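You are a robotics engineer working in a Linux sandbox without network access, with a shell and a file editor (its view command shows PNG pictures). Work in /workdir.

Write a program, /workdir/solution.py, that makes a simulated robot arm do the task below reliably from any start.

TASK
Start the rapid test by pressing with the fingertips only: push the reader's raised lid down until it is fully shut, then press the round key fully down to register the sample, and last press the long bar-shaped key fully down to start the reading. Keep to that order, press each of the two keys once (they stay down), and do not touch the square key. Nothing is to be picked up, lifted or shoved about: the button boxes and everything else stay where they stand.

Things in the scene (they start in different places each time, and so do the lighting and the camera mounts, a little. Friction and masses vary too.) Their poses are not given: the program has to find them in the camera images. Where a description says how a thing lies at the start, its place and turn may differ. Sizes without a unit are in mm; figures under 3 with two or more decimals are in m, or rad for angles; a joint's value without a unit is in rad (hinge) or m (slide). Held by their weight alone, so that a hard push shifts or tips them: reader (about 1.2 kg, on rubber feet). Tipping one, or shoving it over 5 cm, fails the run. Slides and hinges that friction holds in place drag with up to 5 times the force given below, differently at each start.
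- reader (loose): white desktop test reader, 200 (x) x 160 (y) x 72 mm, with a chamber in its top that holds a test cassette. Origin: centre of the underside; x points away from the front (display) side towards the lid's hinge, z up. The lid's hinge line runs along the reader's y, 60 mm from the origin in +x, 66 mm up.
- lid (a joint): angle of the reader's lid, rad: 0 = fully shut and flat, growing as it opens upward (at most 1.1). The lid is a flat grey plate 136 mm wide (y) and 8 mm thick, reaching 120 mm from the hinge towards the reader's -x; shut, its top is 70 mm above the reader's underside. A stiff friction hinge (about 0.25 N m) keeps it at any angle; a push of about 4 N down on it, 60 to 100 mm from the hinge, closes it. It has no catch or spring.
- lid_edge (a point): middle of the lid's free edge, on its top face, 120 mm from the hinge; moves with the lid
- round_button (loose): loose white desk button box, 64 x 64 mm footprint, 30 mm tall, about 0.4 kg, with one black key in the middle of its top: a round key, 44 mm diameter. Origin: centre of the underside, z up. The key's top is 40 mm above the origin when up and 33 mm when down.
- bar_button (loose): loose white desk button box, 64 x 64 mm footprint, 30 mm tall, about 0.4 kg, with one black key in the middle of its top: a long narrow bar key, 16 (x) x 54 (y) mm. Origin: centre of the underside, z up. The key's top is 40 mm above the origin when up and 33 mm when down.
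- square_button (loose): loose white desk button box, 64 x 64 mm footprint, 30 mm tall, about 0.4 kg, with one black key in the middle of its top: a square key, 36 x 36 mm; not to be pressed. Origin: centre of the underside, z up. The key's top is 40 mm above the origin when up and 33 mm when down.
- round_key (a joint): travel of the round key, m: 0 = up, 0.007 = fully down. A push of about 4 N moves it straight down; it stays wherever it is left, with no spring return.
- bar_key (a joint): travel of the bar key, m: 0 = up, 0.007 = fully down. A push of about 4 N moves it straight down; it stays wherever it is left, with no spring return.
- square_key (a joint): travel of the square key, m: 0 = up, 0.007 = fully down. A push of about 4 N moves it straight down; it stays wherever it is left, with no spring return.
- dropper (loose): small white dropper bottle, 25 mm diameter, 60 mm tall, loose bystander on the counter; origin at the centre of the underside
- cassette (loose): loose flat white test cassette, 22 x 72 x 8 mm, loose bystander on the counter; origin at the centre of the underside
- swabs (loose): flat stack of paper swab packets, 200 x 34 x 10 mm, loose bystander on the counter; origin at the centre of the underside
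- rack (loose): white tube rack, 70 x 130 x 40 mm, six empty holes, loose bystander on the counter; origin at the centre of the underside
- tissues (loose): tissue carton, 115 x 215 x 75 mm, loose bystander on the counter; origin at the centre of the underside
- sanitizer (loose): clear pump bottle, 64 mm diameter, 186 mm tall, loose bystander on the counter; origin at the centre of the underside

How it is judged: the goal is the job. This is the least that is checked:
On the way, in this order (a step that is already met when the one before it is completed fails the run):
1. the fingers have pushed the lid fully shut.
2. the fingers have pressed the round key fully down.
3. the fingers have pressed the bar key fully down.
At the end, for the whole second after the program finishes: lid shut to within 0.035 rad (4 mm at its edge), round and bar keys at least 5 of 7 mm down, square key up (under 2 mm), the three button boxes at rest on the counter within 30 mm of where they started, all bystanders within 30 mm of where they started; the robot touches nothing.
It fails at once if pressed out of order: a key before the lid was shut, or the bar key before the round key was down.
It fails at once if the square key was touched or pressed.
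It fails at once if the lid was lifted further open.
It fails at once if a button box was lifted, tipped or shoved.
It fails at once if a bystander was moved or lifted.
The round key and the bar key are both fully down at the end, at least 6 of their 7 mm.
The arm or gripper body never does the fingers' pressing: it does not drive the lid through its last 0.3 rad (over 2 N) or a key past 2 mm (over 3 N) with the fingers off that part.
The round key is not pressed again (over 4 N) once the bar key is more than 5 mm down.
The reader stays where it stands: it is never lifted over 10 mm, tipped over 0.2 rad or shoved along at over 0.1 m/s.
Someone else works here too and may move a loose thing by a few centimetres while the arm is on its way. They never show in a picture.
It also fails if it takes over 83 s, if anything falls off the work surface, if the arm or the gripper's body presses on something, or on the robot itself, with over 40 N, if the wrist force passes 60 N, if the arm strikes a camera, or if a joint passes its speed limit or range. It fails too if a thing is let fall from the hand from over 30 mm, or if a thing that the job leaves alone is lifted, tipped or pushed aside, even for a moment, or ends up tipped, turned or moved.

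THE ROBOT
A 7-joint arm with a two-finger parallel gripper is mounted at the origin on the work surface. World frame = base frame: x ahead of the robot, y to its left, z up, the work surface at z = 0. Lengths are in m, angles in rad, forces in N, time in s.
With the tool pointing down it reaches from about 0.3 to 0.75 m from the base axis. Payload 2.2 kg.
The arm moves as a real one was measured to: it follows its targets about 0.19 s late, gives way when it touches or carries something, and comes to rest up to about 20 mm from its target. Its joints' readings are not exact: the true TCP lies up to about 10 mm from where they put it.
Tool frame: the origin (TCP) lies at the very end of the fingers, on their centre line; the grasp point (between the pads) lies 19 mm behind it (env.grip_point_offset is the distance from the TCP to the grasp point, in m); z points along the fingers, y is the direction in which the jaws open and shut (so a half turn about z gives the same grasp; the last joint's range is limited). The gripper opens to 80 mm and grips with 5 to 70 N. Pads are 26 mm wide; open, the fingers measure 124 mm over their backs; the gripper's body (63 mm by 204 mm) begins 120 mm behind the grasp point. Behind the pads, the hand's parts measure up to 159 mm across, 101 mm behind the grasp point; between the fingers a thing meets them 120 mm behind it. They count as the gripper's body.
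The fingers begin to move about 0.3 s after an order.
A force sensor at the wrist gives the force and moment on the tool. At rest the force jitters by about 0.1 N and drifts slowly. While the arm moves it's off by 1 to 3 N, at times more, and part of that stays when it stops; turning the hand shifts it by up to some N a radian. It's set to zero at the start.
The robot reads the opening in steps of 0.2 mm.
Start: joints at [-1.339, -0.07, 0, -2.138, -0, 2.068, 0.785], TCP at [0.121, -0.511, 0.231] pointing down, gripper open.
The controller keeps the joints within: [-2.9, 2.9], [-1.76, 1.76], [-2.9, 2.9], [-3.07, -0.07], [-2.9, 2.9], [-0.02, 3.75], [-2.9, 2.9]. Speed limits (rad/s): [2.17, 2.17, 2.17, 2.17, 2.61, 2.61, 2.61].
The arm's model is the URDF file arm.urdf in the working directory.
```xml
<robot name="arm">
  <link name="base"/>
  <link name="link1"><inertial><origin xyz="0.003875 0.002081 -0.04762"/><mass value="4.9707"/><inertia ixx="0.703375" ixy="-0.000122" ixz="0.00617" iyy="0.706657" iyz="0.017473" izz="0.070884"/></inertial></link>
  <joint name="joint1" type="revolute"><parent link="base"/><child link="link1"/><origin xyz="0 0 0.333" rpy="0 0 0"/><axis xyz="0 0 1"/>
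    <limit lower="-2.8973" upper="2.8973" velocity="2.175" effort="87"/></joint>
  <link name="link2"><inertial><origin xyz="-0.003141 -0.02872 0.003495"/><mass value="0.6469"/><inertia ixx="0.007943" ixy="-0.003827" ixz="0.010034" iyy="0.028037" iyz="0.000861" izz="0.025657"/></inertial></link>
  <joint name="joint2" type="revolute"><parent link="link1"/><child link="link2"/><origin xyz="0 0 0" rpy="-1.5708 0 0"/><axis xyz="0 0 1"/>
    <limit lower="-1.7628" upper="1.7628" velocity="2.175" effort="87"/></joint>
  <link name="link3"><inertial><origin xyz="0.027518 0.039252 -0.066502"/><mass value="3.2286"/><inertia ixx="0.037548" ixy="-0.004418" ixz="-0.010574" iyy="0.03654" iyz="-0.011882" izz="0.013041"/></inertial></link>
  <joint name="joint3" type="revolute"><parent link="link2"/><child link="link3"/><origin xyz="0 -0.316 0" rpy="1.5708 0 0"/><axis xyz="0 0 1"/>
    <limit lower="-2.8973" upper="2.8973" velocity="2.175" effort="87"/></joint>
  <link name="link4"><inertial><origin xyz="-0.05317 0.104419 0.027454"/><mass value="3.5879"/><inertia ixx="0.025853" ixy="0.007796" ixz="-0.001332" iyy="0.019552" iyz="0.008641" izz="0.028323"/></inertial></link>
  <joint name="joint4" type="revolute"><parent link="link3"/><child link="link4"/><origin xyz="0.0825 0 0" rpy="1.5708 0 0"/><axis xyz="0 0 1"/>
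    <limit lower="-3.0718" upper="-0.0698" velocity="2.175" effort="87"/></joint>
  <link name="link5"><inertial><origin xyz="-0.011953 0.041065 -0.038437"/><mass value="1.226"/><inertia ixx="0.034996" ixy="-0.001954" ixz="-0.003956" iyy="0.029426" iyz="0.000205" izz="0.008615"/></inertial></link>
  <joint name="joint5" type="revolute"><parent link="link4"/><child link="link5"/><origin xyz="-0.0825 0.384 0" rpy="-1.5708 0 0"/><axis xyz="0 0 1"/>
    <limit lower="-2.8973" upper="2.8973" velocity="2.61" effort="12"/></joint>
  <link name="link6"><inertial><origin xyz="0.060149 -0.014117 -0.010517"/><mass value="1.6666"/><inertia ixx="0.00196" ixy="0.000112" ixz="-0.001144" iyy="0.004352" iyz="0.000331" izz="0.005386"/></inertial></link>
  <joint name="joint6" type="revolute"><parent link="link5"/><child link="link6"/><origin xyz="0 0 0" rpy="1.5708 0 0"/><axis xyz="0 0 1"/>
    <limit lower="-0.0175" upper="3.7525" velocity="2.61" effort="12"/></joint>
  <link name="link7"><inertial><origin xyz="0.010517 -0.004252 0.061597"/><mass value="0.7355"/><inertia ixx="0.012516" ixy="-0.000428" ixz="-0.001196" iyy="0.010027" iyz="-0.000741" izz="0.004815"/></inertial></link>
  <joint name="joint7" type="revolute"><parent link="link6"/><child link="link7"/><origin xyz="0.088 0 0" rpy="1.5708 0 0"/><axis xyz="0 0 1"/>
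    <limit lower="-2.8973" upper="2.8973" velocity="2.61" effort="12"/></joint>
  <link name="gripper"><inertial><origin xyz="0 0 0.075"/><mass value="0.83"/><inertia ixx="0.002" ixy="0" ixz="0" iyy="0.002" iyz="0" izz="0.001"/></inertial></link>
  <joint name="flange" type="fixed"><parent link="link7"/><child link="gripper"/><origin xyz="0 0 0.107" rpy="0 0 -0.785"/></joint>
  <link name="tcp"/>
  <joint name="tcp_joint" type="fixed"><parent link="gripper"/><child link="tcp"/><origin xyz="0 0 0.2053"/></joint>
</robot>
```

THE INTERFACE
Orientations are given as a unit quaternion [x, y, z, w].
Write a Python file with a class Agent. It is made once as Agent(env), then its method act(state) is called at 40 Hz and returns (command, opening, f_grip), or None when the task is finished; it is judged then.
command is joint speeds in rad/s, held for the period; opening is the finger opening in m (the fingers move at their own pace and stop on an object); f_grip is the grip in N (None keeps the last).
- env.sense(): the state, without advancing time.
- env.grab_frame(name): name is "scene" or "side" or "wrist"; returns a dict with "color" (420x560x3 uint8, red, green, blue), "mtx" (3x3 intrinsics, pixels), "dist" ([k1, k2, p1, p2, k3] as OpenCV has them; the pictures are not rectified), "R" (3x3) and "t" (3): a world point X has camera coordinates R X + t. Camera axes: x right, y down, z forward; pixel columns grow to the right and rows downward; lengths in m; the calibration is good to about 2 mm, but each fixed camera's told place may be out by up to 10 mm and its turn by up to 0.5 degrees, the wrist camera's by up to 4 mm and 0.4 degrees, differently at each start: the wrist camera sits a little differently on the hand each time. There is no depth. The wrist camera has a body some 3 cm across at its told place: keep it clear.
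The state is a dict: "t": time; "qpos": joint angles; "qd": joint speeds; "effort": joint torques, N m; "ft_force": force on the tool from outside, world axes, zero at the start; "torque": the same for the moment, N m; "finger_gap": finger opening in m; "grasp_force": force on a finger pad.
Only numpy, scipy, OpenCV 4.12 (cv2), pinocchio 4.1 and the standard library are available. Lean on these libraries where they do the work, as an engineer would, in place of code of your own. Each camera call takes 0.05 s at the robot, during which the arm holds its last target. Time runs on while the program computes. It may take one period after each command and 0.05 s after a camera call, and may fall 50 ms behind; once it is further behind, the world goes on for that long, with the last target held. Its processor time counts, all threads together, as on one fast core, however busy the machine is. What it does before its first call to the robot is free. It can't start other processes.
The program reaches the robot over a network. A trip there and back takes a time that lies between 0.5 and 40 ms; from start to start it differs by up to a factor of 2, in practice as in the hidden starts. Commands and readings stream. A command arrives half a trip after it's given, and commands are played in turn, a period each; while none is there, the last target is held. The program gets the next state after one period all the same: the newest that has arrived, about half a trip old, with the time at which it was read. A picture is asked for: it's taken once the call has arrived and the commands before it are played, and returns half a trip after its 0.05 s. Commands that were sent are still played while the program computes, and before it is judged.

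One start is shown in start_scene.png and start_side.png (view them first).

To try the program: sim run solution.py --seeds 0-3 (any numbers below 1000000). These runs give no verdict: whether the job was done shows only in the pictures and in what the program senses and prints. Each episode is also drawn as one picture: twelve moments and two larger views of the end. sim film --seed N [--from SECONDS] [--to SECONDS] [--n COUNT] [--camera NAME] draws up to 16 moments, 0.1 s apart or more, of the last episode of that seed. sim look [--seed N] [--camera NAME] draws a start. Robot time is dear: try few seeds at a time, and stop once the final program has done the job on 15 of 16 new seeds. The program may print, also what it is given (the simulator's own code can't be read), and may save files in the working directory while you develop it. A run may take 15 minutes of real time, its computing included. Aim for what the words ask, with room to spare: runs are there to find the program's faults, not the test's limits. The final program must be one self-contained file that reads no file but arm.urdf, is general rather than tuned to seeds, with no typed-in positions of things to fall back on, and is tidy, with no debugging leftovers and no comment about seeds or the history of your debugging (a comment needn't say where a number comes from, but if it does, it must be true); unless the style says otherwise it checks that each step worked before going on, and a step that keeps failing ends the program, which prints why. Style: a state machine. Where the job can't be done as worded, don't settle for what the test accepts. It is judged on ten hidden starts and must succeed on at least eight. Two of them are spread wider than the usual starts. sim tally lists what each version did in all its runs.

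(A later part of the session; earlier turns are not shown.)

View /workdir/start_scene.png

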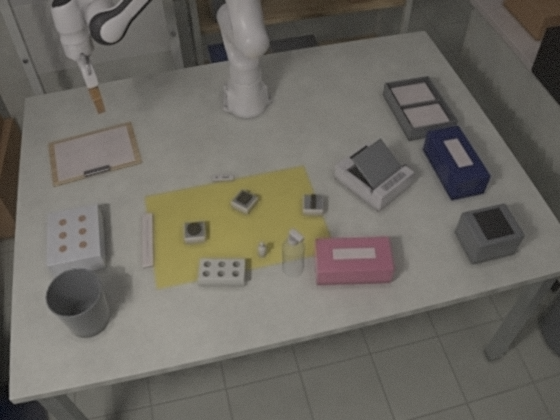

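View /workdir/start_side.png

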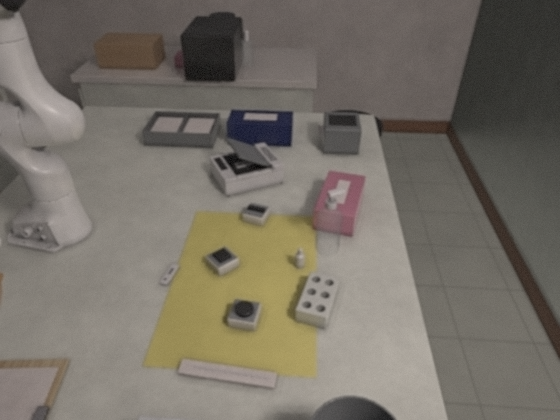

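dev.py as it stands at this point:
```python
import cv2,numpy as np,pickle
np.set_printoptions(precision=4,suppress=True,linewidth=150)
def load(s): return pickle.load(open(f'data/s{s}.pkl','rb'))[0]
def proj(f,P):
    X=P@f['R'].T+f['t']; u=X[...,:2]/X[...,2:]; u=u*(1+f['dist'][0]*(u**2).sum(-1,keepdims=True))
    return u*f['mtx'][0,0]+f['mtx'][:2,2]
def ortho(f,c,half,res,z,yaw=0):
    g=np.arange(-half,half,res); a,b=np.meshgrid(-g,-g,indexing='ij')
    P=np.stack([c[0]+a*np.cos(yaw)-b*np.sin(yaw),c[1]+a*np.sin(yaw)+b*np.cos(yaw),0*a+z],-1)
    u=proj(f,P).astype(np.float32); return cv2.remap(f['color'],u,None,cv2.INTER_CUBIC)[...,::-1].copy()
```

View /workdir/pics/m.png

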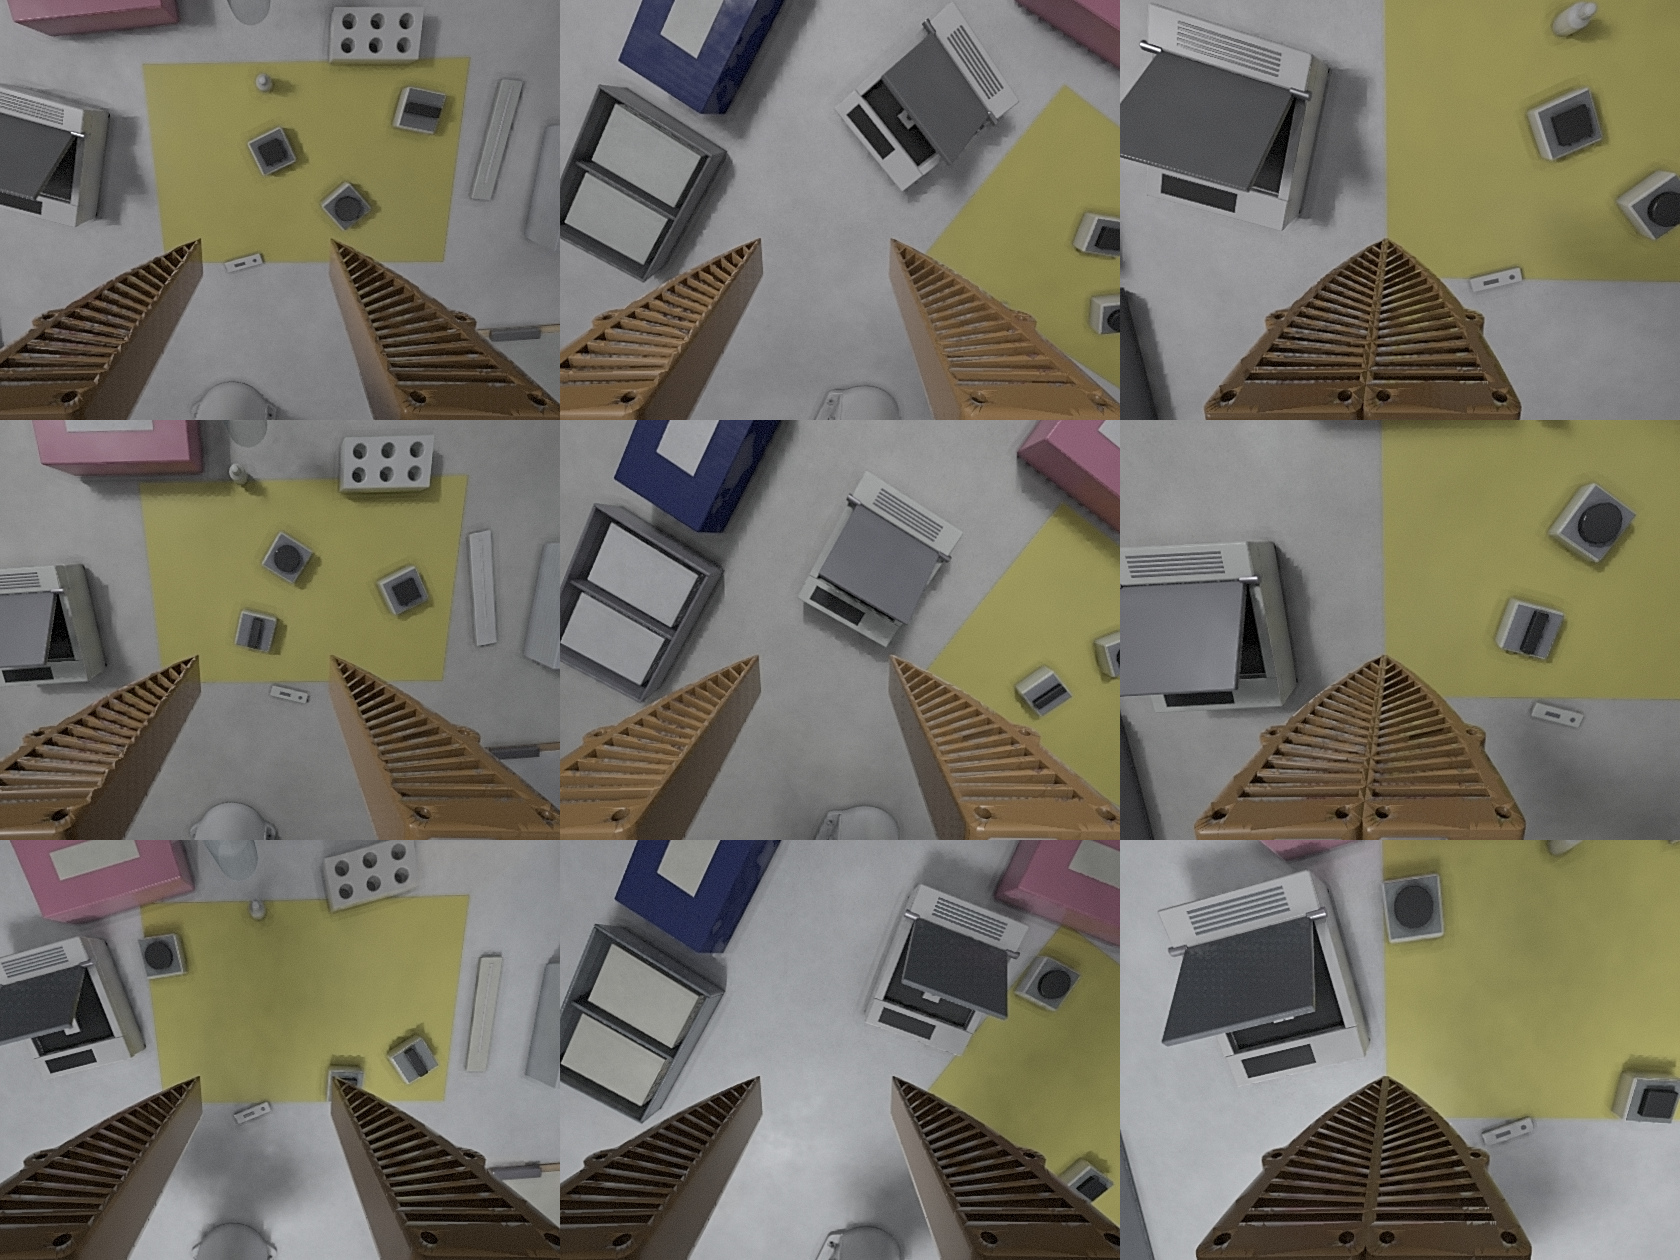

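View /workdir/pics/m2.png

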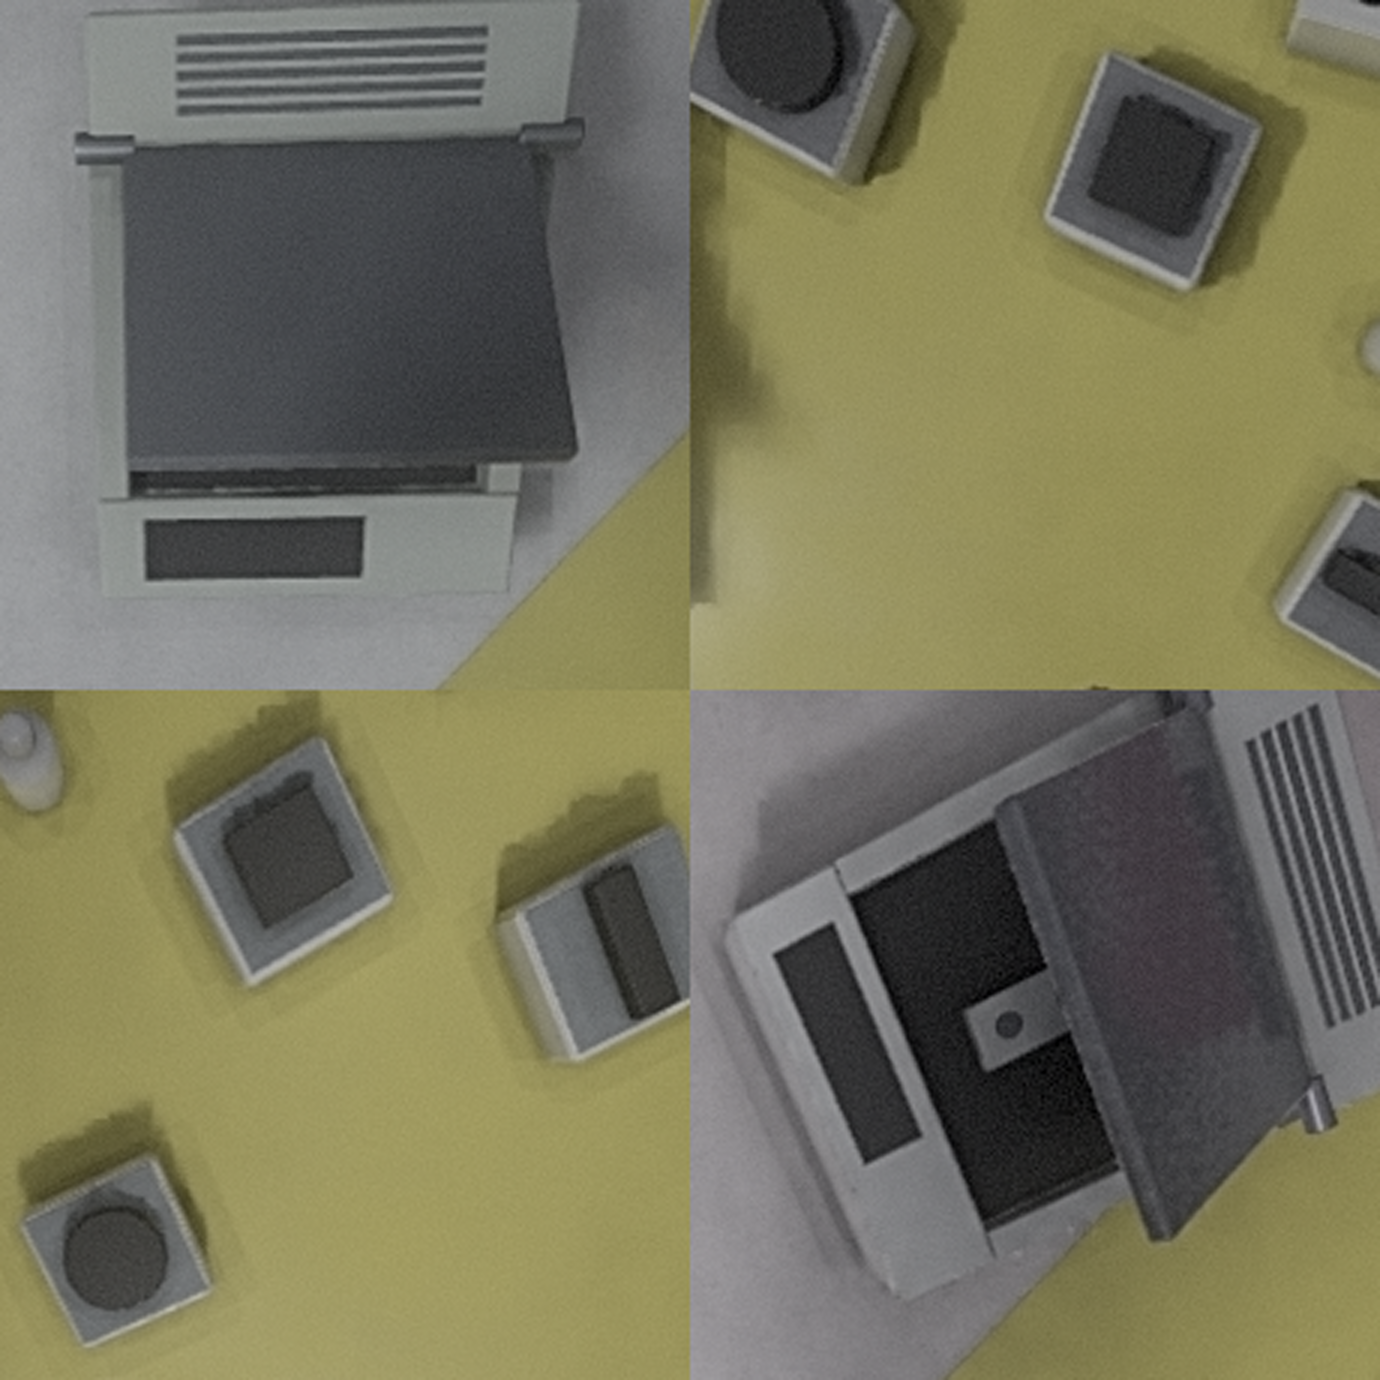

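```bash
cd /workdir; python3 -c "
from dev import *
def back(f,uv,z):
    r=np.r_[cv2.undistortPoints(np.array([[uv]],float),f['mtx'],f['dist']).ravel(),1]@f['R']; c=-f['R'].T@f['t']; return c+r*(z-c[2])/r[2]
ims=[]
for s,k,a,b in ((1,5,(265,49),(434,44)),(5,6,(96,43),(266,69))):
    f=load(s)[k]; A=back(f,a,.068);B=back(f,b,.068); y=(A-B)[:2]; print(np.linalg.norm(y)); yaw=np.arctan2(-y[0],y[1]); c=(A+B)[:2]/2-.06*np.array([np.cos(yaw),np.sin(yaw)]); print(c,yaw)
    im=ortho(f,c,.12,.0003,.072,yaw)
    for v in range(-120,121,20):
        p=int(400-v/.3); cv2.line(im,(p,0),(p,15),(0,0,255)); cv2.line(im,(0,p),(15,p),(0,0,255)); cv2.putText(im,str(v),(p,28),0,.4,(0,0,255)); cv2.putText(im,str(v),(18,p),0,.4,(0,0,255))
    ims.append(im)
cv2.imwrite('pics/m.png',np.hstack(ims))
ims=[]
for s in range(1,7):
    f=load(s); ims.append(np.vstack([cv2.resize(f[0]['color'][190:310,200:380,::-1],None,fx=3,fy=3,interpolation=cv2.INTER_CUBIC),cv2.resize(f[1]['color'][160:280,240:420,::-1],None,fx=3,fy=3,interpolation=cv2.INTER_CUBIC)]))
    print(back(f[2],(250,15),0), back(f[2],(140,62),0), back(f[2],(445,260),0))
cv2.imwrite('pics/m2.png',np.vstack([np.hstack(ims[:3]),np.hstack(ims[3:])]))
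"
```

View /workdir/pics/m.png

View /workdir/pics/m2.png

```text
0.1722898315797278
[0.4808 0.2743] 0.7086016801190091
0.16948940205033824
[0.5738 0.1937] -0.12438953282772032
[ 0.7751 -0.0873  0.    ] [0.7079 0.098  0.    ] [ 0.3447 -0.4513  0.    ]
[ 0.7751 -0.0874  0.    ] [0.7079 0.0979 0.    ] [ 0.3446 -0.4513  0.    ]
[ 0.7751 -0.0873  0.    ] [0.7079 0.098  0.    ] [ 0.3447 -0.4513  0.    ]
[ 0.7751 -0.0873  0.    ] [0.7079 0.098  0.    ] [ 0.3446 -0.4513  0.    ]
[ 0.7752 -0.0874  0.    ] [0.708 0.098 0.   ] [ 0.3447 -0.4513  0.    ]
[ 0.7751 -0.0873  0.    ] [0.7079 0.098  0.    ] [ 0.3446 -0.4512  0.    ]
```

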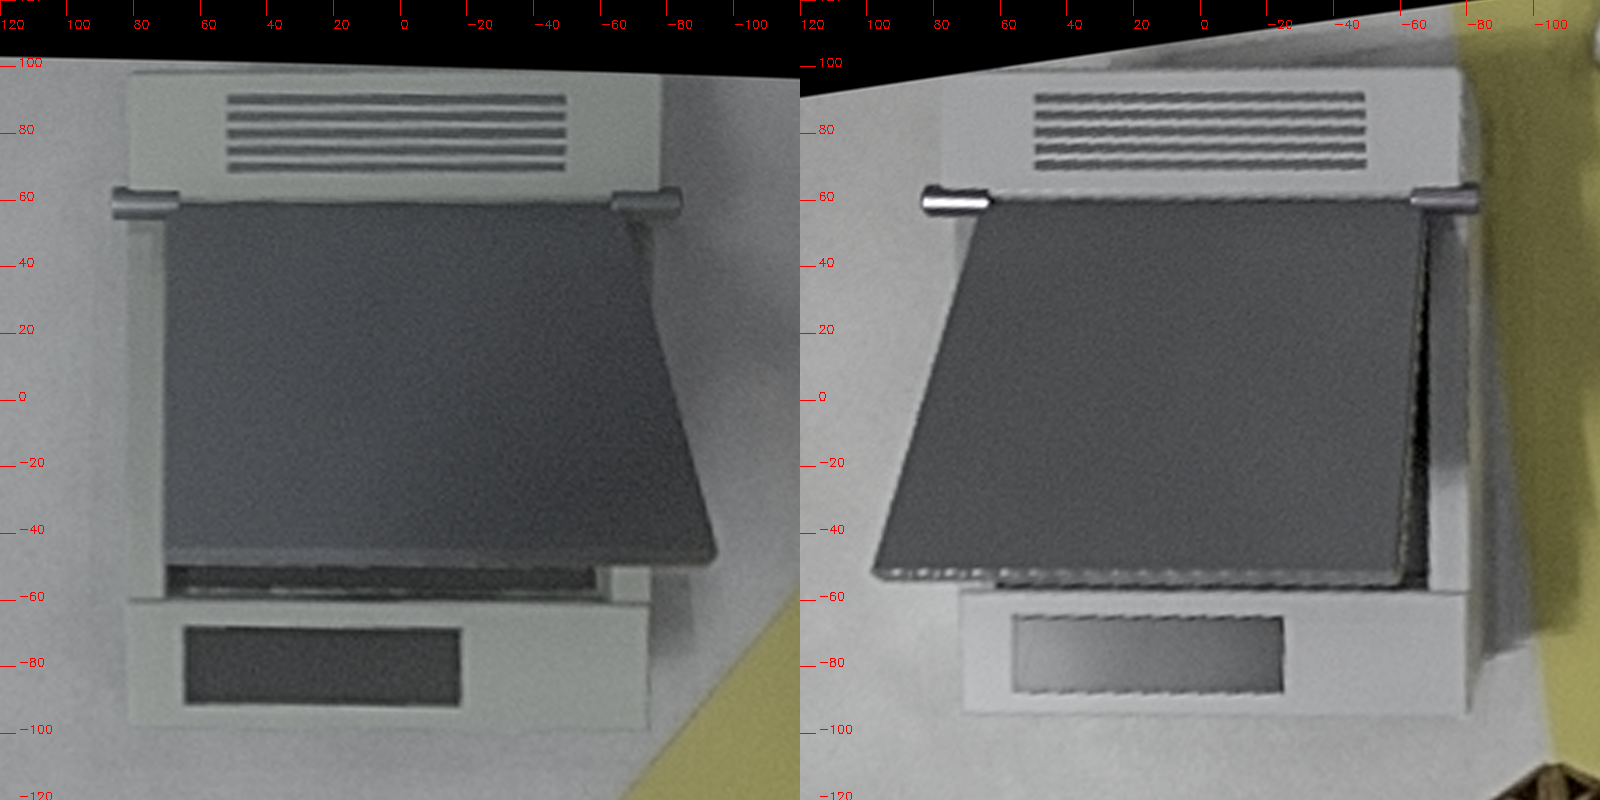

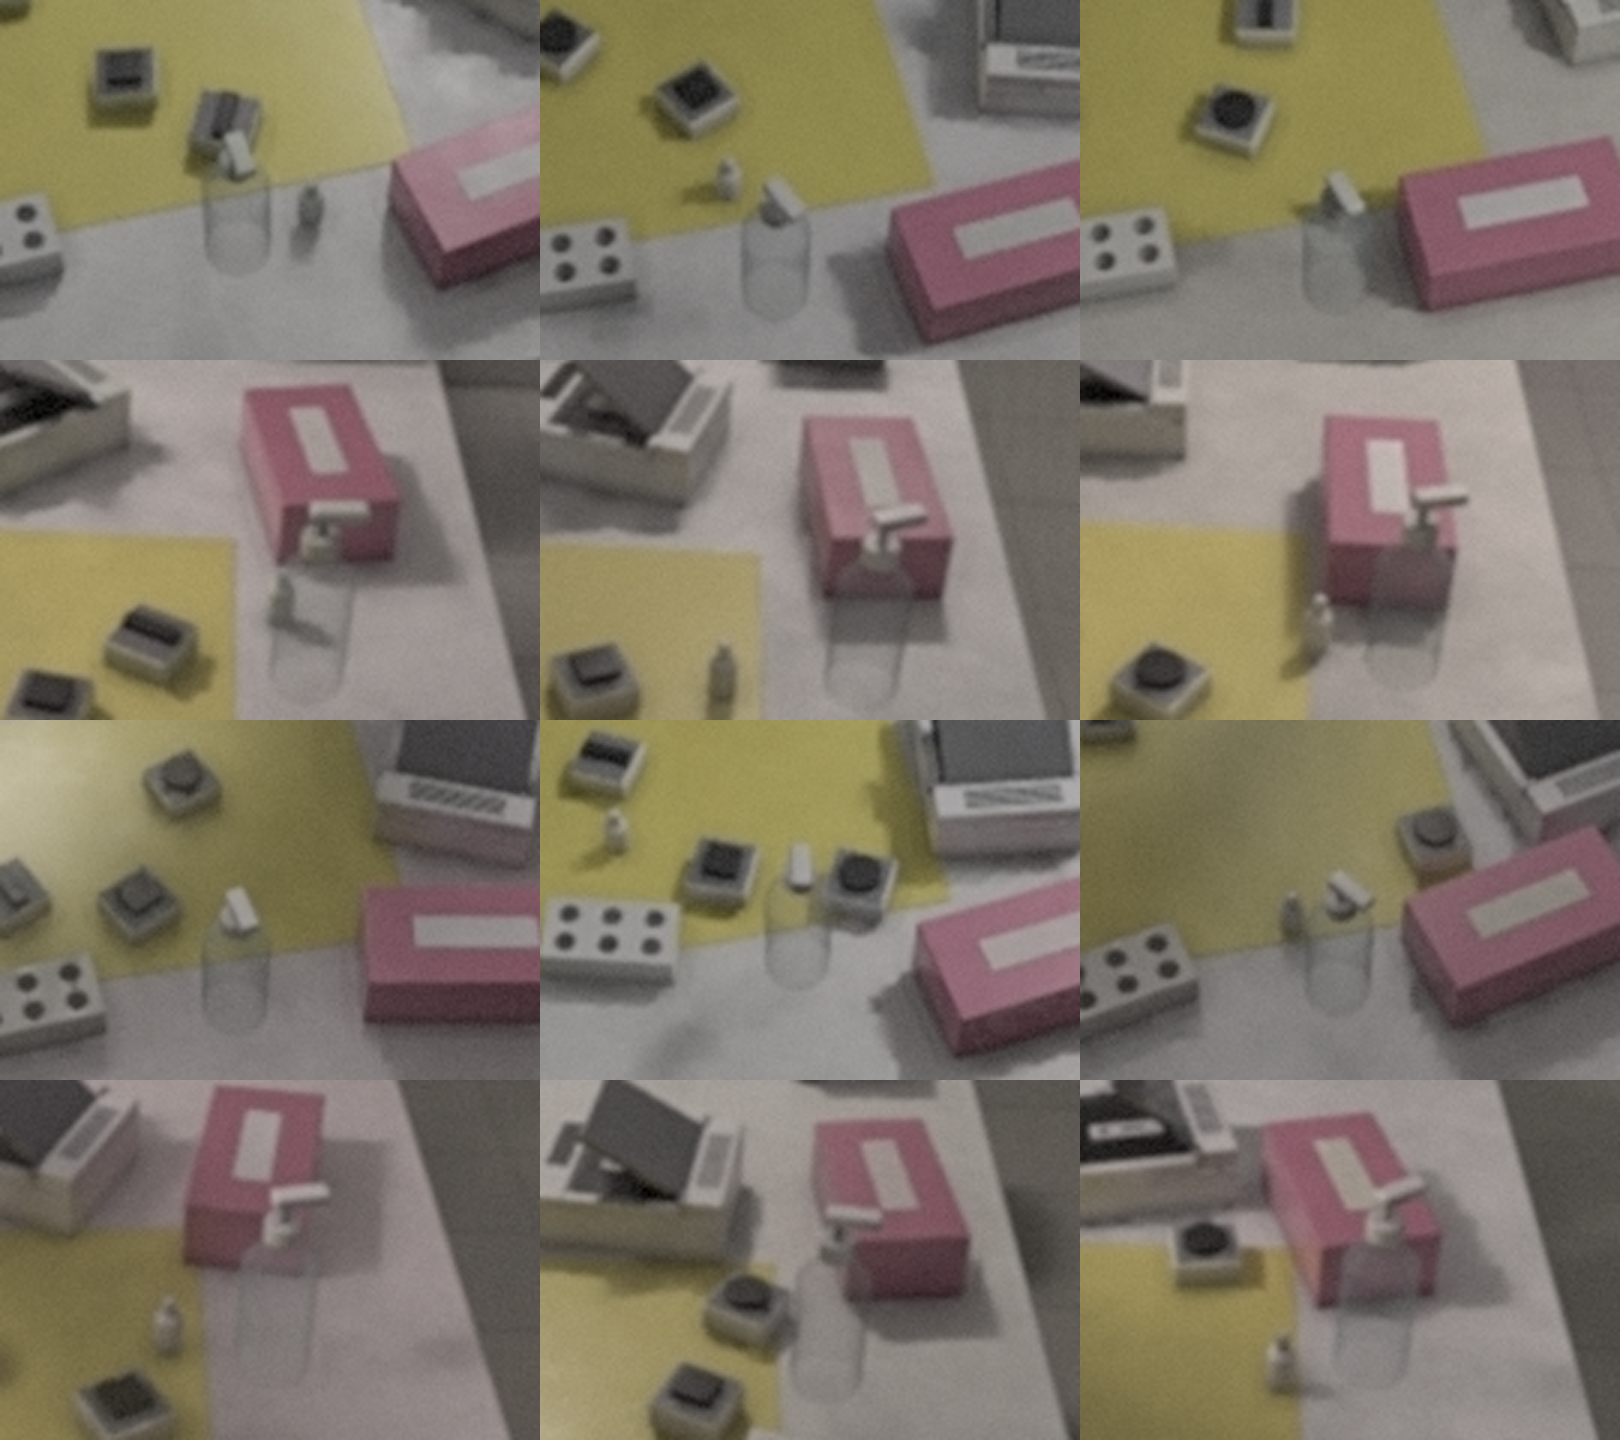

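```bash
cd /workdir; cat > vis.py <<'E'
from dataclasses import dataclass

import cv2
import numpy as np
from scipy.optimize import differential_evolution, linear_sum_assignment
from scipy.ndimage import maximum_filter

cv2.setNumThreads(1)

# ---------------------------------------------------------------- shapes of things

KEY_UP, KEY_TRAVEL, BOX_TOP = 0.040, 0.007, 0.030
READER_TOP, HINGE_X, HINGE_Z = 0.072, 0.060, 0.066
LID_LENGTH, LID_WIDTH, LID_THICKNESS, LID_MAX = 0.120, 0.136, 0.008, 1.1
PUMP_TOP = 0.186


@dataclass
class Outline:
    """Points on the edge of a flat patch that is darker than what surrounds it."""
    points: np.ndarray      # (n, 3), in the thing's frame
    normals: np.ndarray     # (n, 3), pointing to the brighter side
    weight: float = 1.0
    skirt: float = 0.0      # depth of the equally dark side wall below the edge
    hinged: bool = False    # turns with the reader's lid


def polyline(corners, z, step):
    """Points and right-hand normals along a chain of corners."""
    points, normals = [], []
    for a, b in zip(np.array(corners[:-1]), np.array(corners[1:])):
        length = np.linalg.norm(b - a)
        count = max(1, round(length / step))
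        points += [[*(a + (b - a) * (i + 0.5) / count), z] for i in range(count)]
        normals += [[(b - a)[1] / length, (a - b)[0] / length, 0.0]] * count
    return np.array(points), np.array(normals)


def rectangle(size_x, size_y, z, step, centre=(0.0, 0.0)):
    signs = np.array([[1, -1], [1, 1], [-1, 1], [-1, -1], [1, -1]])
    return polyline(signs * [size_x / 2, size_y / 2] + centre, z, step)


def circle(radius, z, count):
    angles = np.arange(count) * 2 * np.pi / count
    normals = np.column_stack([np.cos(angles), np.sin(angles), np.zeros(count)])
    return normals * radius + [0, 0, z], normals


@dataclass
class Model:
    """A thing's outlines. Its pose is (x, y, z, yaw, lid angle)."""
    outlines: list
    plane: float            # height at which its fixed outlines are searched for
    symmetry: float         # turn after which it looks the same


def button_model(key, symmetry):
    plate = Outline(*rectangle(0.058, 0.058, BOX_TOP, 0.006))
    return Model([plate, Outline(*key, skirt=KEY_UP - BOX_TOP)], (KEY_UP + BOX_TOP) / 2, symmetry)


def reader_model():
    half, edge = LID_WIDTH / 2, HINGE_X - LID_LENGTH
    lid = polyline([(HINGE_X - 0.008, half), (edge, half), (edge, -half), (HINGE_X - 0.008, -half)],
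                   HINGE_Z + LID_THICKNESS / 2, 0.008)
    hinge = polyline([(HINGE_X, -0.06), (HINGE_X, 0.06)], READER_TOP, 0.006)
    vents = rectangle(0.0226, 0.100, READER_TOP, 0.006, centre=(0.0805, 0.0))
    display = rectangle(0.023, 0.082, READER_TOP, 0.006, centre=(-0.0785, 0.020))
    return Model([Outline(*lid, weight=1.5, skirt=LID_THICKNESS, hinged=True), Outline(*hinge, weight=0.5),
                  Outline(*vents), Outline(*display, weight=0.7)], READER_TOP, 2 * np.pi)


BUTTONS = {
    "round": button_model(circle(0.022, KEY_UP, 36), np.pi / 2),
    "bar": button_model(rectangle(0.016, 0.054, KEY_UP, 0.004), np.pi),
    "square": button_model(rectangle(0.036, 0.036, KEY_UP, 0.004), np.pi / 2),
}
READER = reader_model()


def turn_z(vectors, yaw):
    x, y, z = np.moveaxis(vectors, -1, 0)
    c, s = np.cos(yaw), np.sin(yaw)
    return np.stack(np.broadcast_arrays(c * x - s * y, s * x + c * y, z), axis=-1)


def turn_lid(vectors, angle):
    x, y, z = np.moveaxis(vectors, -1, 0)
    c, s = np.cos(angle), np.sin(angle)
    return np.stack(np.broadcast_arrays(c * x + s * z, y, c * z - s * x), axis=-1)


def place(outline, poses, eye):
    """The outline's silhouette from `eye` for each of m poses: world points and normals, (m, n, 3)."""
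    points, normals, down = outline.points, outline.normals, np.array([0.0, 0.0, -outline.skirt])
    if outline.hinged:
        hinge, angle = np.array([HINGE_X, 0.0, HINGE_Z]), poses[:, 4:5]
        points = hinge + turn_lid(points - hinge, angle)
        normals, down = turn_lid(normals, angle), turn_lid(down, angle)
    yaw = poses[:, 3:4]
    points, normals = turn_z(points, yaw) + poses[:, None, :3], turn_z(normals, yaw)
    if outline.skirt:
        wall_in_sight = ((eye - points) * normals).sum(-1, keepdims=True) > 0
        points = points + wall_in_sight * turn_z(down, yaw)
    return points, normals


# ---------------------------------------------------------------- vision

FINGER_HULL = np.array([[0.017, 0.005, 0.003], [0.017, 0.029, -0.055], [0.020, 0.040, -0.105],
                        [-0.020, 0.040, -0.125], [-0.013, 0.005, 0.003]])
EDGE_CONTRAST = 0.2     # step in log brightness that counts as a clear edge


class View:
    """A wrist picture as log brightness; NaN where the shut fingers hide the scene."""

    def __init__(self, frame, tool_rotation, tool_position):
        self.rotation, self.shift = frame["R"], frame["t"]
        self.matrix, self.radial = frame["mtx"], frame["dist"]
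        self.eye = -self.rotation.T @ self.shift
        grey = cv2.cvtColor(frame["color"], cv2.COLOR_RGB2GRAY).astype(np.float32)
        self.image = np.log(cv2.GaussianBlur(grey, (0, 0), 0.8) + 10.0)
        hull = np.vstack([FINGER_HULL, FINGER_HULL * [1, -1, 1]]) @ tool_rotation.T + tool_position
        hidden = np.zeros(grey.shape, np.uint8)
        cv2.fillConvexPoly(hidden, cv2.convexHull(self.project(hull).astype(np.int32)), 1)
        self.image[hidden > 0] = np.nan

    def project(self, points):
        camera = points @ self.rotation.T + self.shift
        rays = camera[..., :2] / np.maximum(camera[..., 2:], 0.01)
        r2 = np.minimum((rays ** 2).sum(-1, keepdims=True), 2.0)
        rays = rays * (1 + r2 * (self.radial[0] + r2 * (self.radial[1] + r2 * self.radial[4])))
        return (rays * np.diag(self.matrix)[:2] + self.matrix[:2, 2]).astype(np.float32)

    def sample(self, points):
        return cv2.remap(self.image, self.project(points), None, cv2.INTER_LINEAR, borderValue=np.nan)

    def edges(self, outline, poses):
        """Evidence, from -1 to 1, of the outline's edge at each of its points; NaN where hidden."""
        points, normals = place(outline, poses, self.eye)
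        step = normals * 1.1 * np.linalg.norm(points[0, 0] - self.eye) / self.matrix[0, 0]
        return np.tanh((self.sample(points + step) - self.sample(points - step)) / EDGE_CONTRAST)


def match(model, views, poses):
    """Mean edge evidence for each pose. An outline seen less than once in full counts pro rata."""
    total = 0.0
    for outline in model.outlines:
        evidence = np.hstack([view.edges(outline, poses) for view in views])
        seen = np.maximum(np.isfinite(evidence).sum(1), 0.8 * len(outline.points))
        total += outline.weight * np.nansum(np.maximum(evidence, -0.3), axis=1) / seen
    return total / sum(outline.weight for outline in model.outlines)


def refine(model, views, guess, reach, generations=30):
    """The best pose within `reach` of `guess`, and its match."""
    low, high = guess - reach, guess + reach
    low[4], high[4] = max(low[4], -0.1), min(high[4], LID_MAX + 0.05)
    best = differential_evolution(lambda poses: -match(model, views, poses.T), list(zip(low, high)),
                                  popsize=10, maxiter=generations, tol=0, polish=False, rng=0,
                                  vectorized=True, updating="deferred")
    return best.x, -best.fun


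def search(models, views, centre, half_size, count, cell=0.003):
    """The `count` likeliest poses of any of the models in a rectangle of the counter.

    Correlates the fixed outlines, at every yaw, with the edge directions of the views mapped onto the models' plane.
    """
    radius = int(max(np.linalg.norm(o.points[:, :2], axis=1).max() for m in models for o in m.outlines) / cell) + 2
    xs, ys = (np.arange(-h - radius * cell, h + radius * cell, cell) + c for c, h in zip(centre, half_size))
    grid = np.stack(np.meshgrid(xs, ys, [models[0].plane], indexing="ij"), axis=-1)[:, :, 0]
    fields = []
    for view in views:
        plan = cv2.GaussianBlur(view.sample(grid), (3, 3), 0)
        slope = np.array(np.gradient(plan))
        fields.append(slope / (np.hypot(*slope) + EDGE_CONTRAST / 4))
    field = (np.nansum(fields, axis=0) / np.maximum(np.isfinite(fields).sum(0), 1)).astype(np.float32)

    best, best_yaw = np.full(grid.shape[:2], -np.inf), np.zeros(grid.shape[:2])
    for model in models:
        fixed = [o for o in model.outlines if not o.hinged]
        for yaw in np.linspace(0, model.symmetry, int(model.symmetry * radius / 2) + 1, endpoint=False):
            kernel = np.zeros((2 * radius + 1, 2 * radius + 1, 3), np.float32)
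            for outline in fixed:
                cells = np.rint(turn_z(outline.points, yaw)[:, :2] / cell).astype(int) + radius
                np.add.at(kernel, tuple(cells.T), turn_z(outline.normals, yaw) * outline.weight / len(cells))
            response = sum(cv2.filter2D(field[i], -1, kernel[..., i]) for i in range(2))
            best_yaw[response > best] = yaw
            best = np.maximum(best, response)
    inside = (np.abs(grid[..., :2] - centre) <= half_size).all(-1)
    peaks = np.argwhere((best == maximum_filter(best, int(0.06 / cell))) & inside)
    peaks = sorted(map(tuple, peaks), key=lambda peak: -best[peak])[:count]
    return [np.array([*grid[peak][:2], 0.0, best_yaw[peak], 0.0]) for peak in peaks]
E
cat >> dev.py <<'E'
import pinocchio as pin
M=pin.buildModelFromUrdf('arm.urdf');D=M.createData()
def fk(q):
    pin.framesForwardKinematics(M,D,q); return D.oMf[M.getFrameId('tcp')].copy()
def draw(V,im,v,model,pose,col=(0,0,255),sc=1):
    for o in model.outlines:
        for u in v.project(V.place(o,pose[None],v.eye)[0])[0]: cv2.circle(im,tuple(int(round(a*sc+(sc-1)/2)) for a in u),1 if sc>1 else 0,col,-1)
E
cat > t1.py <<'E'
from dev import *; import vis as V, time
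out=[]
for s in range(1,7):
    F=load(s)[2:8]; vs=[V.View(f,fk(f['q']).rotation,fk(f['q']).translation) for f in F]
    ims=[f['color'][...,::-1].copy() for f in F]
    use=vs[:2] if s==3 else vs[:3]
    t=time.process_time(); c=V.search([V.READER],use,(.5,0),(.3,.6),4); t1=time.process_time()
    res=[V.refine(V.READER,use,g+[0,0,0,0,.55],np.array([.01,.01,.012,.1,.6]),20) for g in c]
    print(s,t1-t,time.process_time()-t1)
    for p,sc in res: print('  reader',p,round(sc,2))
    p=max(res,key=lambda r:r[1])[0]
    for im,v in zip(ims,vs): draw(V,im,v,V.READER,p); im[np.isnan(v.image)]//=2
    t=time.process_time(); c=V.search(list(V.BUTTONS.values()),use,(.5,0),(.3,.6),6); t1=time.process_time()
    for g in c:
        r={}
        for k,m in V.BUTTONS.items():
            r[k]=max([V.refine(m,use,g+[0,0,0,a,0],np.array([.006,.006,.012,.25,0]),12) for a in np.arange(0,m.symmetry-.1,np.pi/2)],key=lambda r:r[1])
        k=max(r,key=lambda k:r[k][1]); print('  ',k,r[k][0],[round(float(x[1]),2) for x in r.values()])
        for im,v in zip(ims,vs): draw(V,im,v,V.BUTTONS[k],r[k][0],(0,255,0))
    print(t1-t,time.process_time()-t1)
    out.append(np.hstack([ims[1],ims[4]]))
cv2.imwrite('pics/m.png',np.vstack(out[:3]));cv2.imwrite('pics/m2.png',np.vstack(out[3:]))
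E
OMP_NUM_THREADS=1 python3 t1.py
```

View /workdir/pics/m2.png

```text
1 2.027050021 0.8670151439999998
  reader [ 0.2355 -0.1542 -0.0005  3.1743  1.1046] 0.45
  reader [0.2711 0.5692 0.0032 1.6192 0.2044] 0.39
  reader [0.2367 0.2879 0.004  3.0248 0.4903] 0.43
  reader [0.2456 0.3389 0.0097 3.1552 0.8575] 0.49
   bar [0.2887 0.2076 0.0037 2.5808 0.    ] [0.48, 0.53, 0.45]
   bar [0.1955 0.2635 0.0003 2.8417 0.    ] [0.38, 0.47, 0.41]
   bar [ 0.2676 -0.0714 -0.      0.5133  0.    ] [0.4, 0.44, 0.36]
   round [0.3421 0.1152 0.0069 2.2559 0.    ] [0.49, 0.48, 0.45]
   square [ 0.5589 -0.165   0.0014  1.3971  0.    ] [0.55, 0.41, 0.57]
   bar [ 0.2394 -0.122  -0.0046  0.4494  0.    ] [0.28, 0.38, 0.31]
0.5853917910000002 1.6577495539999996
2 2.339537302 0.9943521529999995
  reader [ 0.2518 -0.2203 -0.003   3.2205  1.0821] 0.42
  reader [0.5704 0.2778 0.0019 2.8681 0.2844] 0.5
  reader [ 0.2425 -0.4637 -0.004   3.1854  1.0879] 0.41
  reader [ 0.2587  0.2782 -0.004   2.9801  0.9091] 0.41
   bar [ 0.6236 -0.363   0.005   2.942   0.    ] [0.52, 0.87, 0.42]
   bar [ 0.2482  0.2576 -0.0063  2.6315  0.    ] [0.46, 0.48, 0.48]
   bar [0.2677 0.2241 0.0001 2.7901 0.    ] [0.47, 0.47, 0.47]
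   round [ 0.4674 -0.2537 -0.0034  0.7608  0.    ] [0.61, 0.47, 0.6]
   square [ 0.5703 -0.1173  0.0081  0.4103  0.    ] [0.56, 0.48, 0.59]
   round [0.3465 0.1068 0.0088 2.5026 0.    ] [0.47, 0.46, 0.42]
0.6600565979999988 1.9150031600000013
3 2.256190988 0.6508546539999998
  reader [0.2546 0.5278 0.0042 3.1058 0.3275] 0.51
  reader [ 0.4811  0.297  -0.0089  0.0611 -0.0467] 0.44
  reader [ 0.2614 -0.2296 -0.0071  3.1969  0.4353] 0.35
  reader [ 0.2538 -0.4737 -0.0068  3.1587  0.6894] 0.4
   square [ 0.5248 -0.3485 -0.0084  0.4642  0.    ] [0.59, 0.5, 0.65]
   bar [ 0.2533 -0.1545  0.0041  0.4391  0.    ] [0.34, 0.43, 0.32]
   bar [ 0.2929 -0.1179  0.0101  0.4033  0.    ] [0.41, 0.43, 0.35]
   round [ 0.3481  0.116  -0.0023  2.4943  0.    ] [0.52, 0.51, 0.46]
   round [ 0.3507 -0.0461  0.0046  0.5087  0.    ] [0.51, 0.51, 0.48]
   round [ 0.5906 -0.1475 -0.0023  1.0292  0.    ] [0.61, 0.47, 0.56]
0.7526054730000009 1.2839744979999992
4 2.154384313999998 0.9250386490000011
  reader [ 0.2676  0.3098 -0.0067  3.1344  0.7598] 0.44
  reader [ 0.2946  0.5703 -0.0052  1.618   0.0105] 0.4
  reader [ 0.5482  0.2141 -0.0018  2.7157  0.2123] 0.45
  reader [ 0.2668 -0.4582  0.0103  3.1252  0.5924] 0.36
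   bar [ 0.2742  0.2431 -0.0049  2.7075  0.    ] [0.47, 0.5, 0.45]
   bar [0.2854 0.1966 0.0004 2.7845 0.    ] [0.44, 0.49, 0.41]
   square [0.2382 0.3039 0.0095 3.0319 0.    ] [0.44, 0.45, 0.54]
   square [ 0.6485 -0.1738 -0.0064  0.4908  0.    ] [0.53, 0.45, 0.59]
   square [ 0.2303 -0.4498  0.0119 -0.0056  0.    ] [0.39, 0.39, 0.4]
   bar [ 0.6142 -0.2925  0.0114  2.015   0.    ] [0.41, 0.67, 0.38]
0.5932735049999991 1.433677680999999
5 2.0473535630000015 0.8584038370000009
  reader [0.3204 0.5709 0.006  6.315  0.015 ] 0.32
  reader [ 0.2855 -0.459  -0.0034  3.1283  0.9238] 0.43
  reader [ 0.2771  0.3135 -0.006   3.1225  1.1415] 0.51
  reader [ 0.3056 -0.2421  0.0082  3.2529  0.4727] 0.35
   bar [0.2866 0.2378 0.0018 2.6907 0.    ] [0.51, 0.56, 0.43]
   bar [ 0.2089 -0.4636  0.0027  0.0995  0.    ] [0.36, 0.54, 0.4]
   square [ 0.6482 -0.1266 -0.0045  1.1544  0.    ] [0.63, 0.46, 0.66]
   bar [ 0.246   0.3059 -0.0054  3.0344  0.    ] [0.47, 0.54, 0.54]
   bar [ 0.258  -0.4266  0.0079  0.4138  0.    ] [0.41, 0.42, 0.41]
   round [ 0.6933  0.0091 -0.0047  1.0939  0.    ] [0.57, 0.46, 0.51]
0.5825640209999996 1.468341455000001
6 1.8489341119999985 0.936354834000003
  reader [ 0.2361 -0.1722  0.0061  3.2184  0.2108] 0.48
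  reader [ 0.2482 -0.4821 -0.0031  3.1242  0.592 ] 0.46
  reader [0.2427 0.3478 0.0108 3.1966 0.872 ] 0.52
  reader [0.2957 0.2642 0.0091 3.0391 1.1154] 0.47
   bar [0.2923 0.1949 0.0064 2.5816 0.    ] [0.43, 0.55, 0.48]
   bar [ 0.4385 -0.3695  0.0118  2.1353  0.    ] [0.41, 0.64, 0.38]
   bar [ 0.3121 -0.0959 -0.0061  0.7316  0.    ] [0.39, 0.42, 0.38]
   square [ 0.2201 -0.4353  0.012   0.0349  0.    ] [0.41, 0.41, 0.46]
   round [0.6394 0.068  0.0028 0.1523 0.    ] [0.56, 0.43, 0.52]
   bar [ 0.2248 -0.1084 -0.0031  0.4181  0.    ] [0.41, 0.45, 0.35]
0.6737012679999985 1.4961239530000014
```

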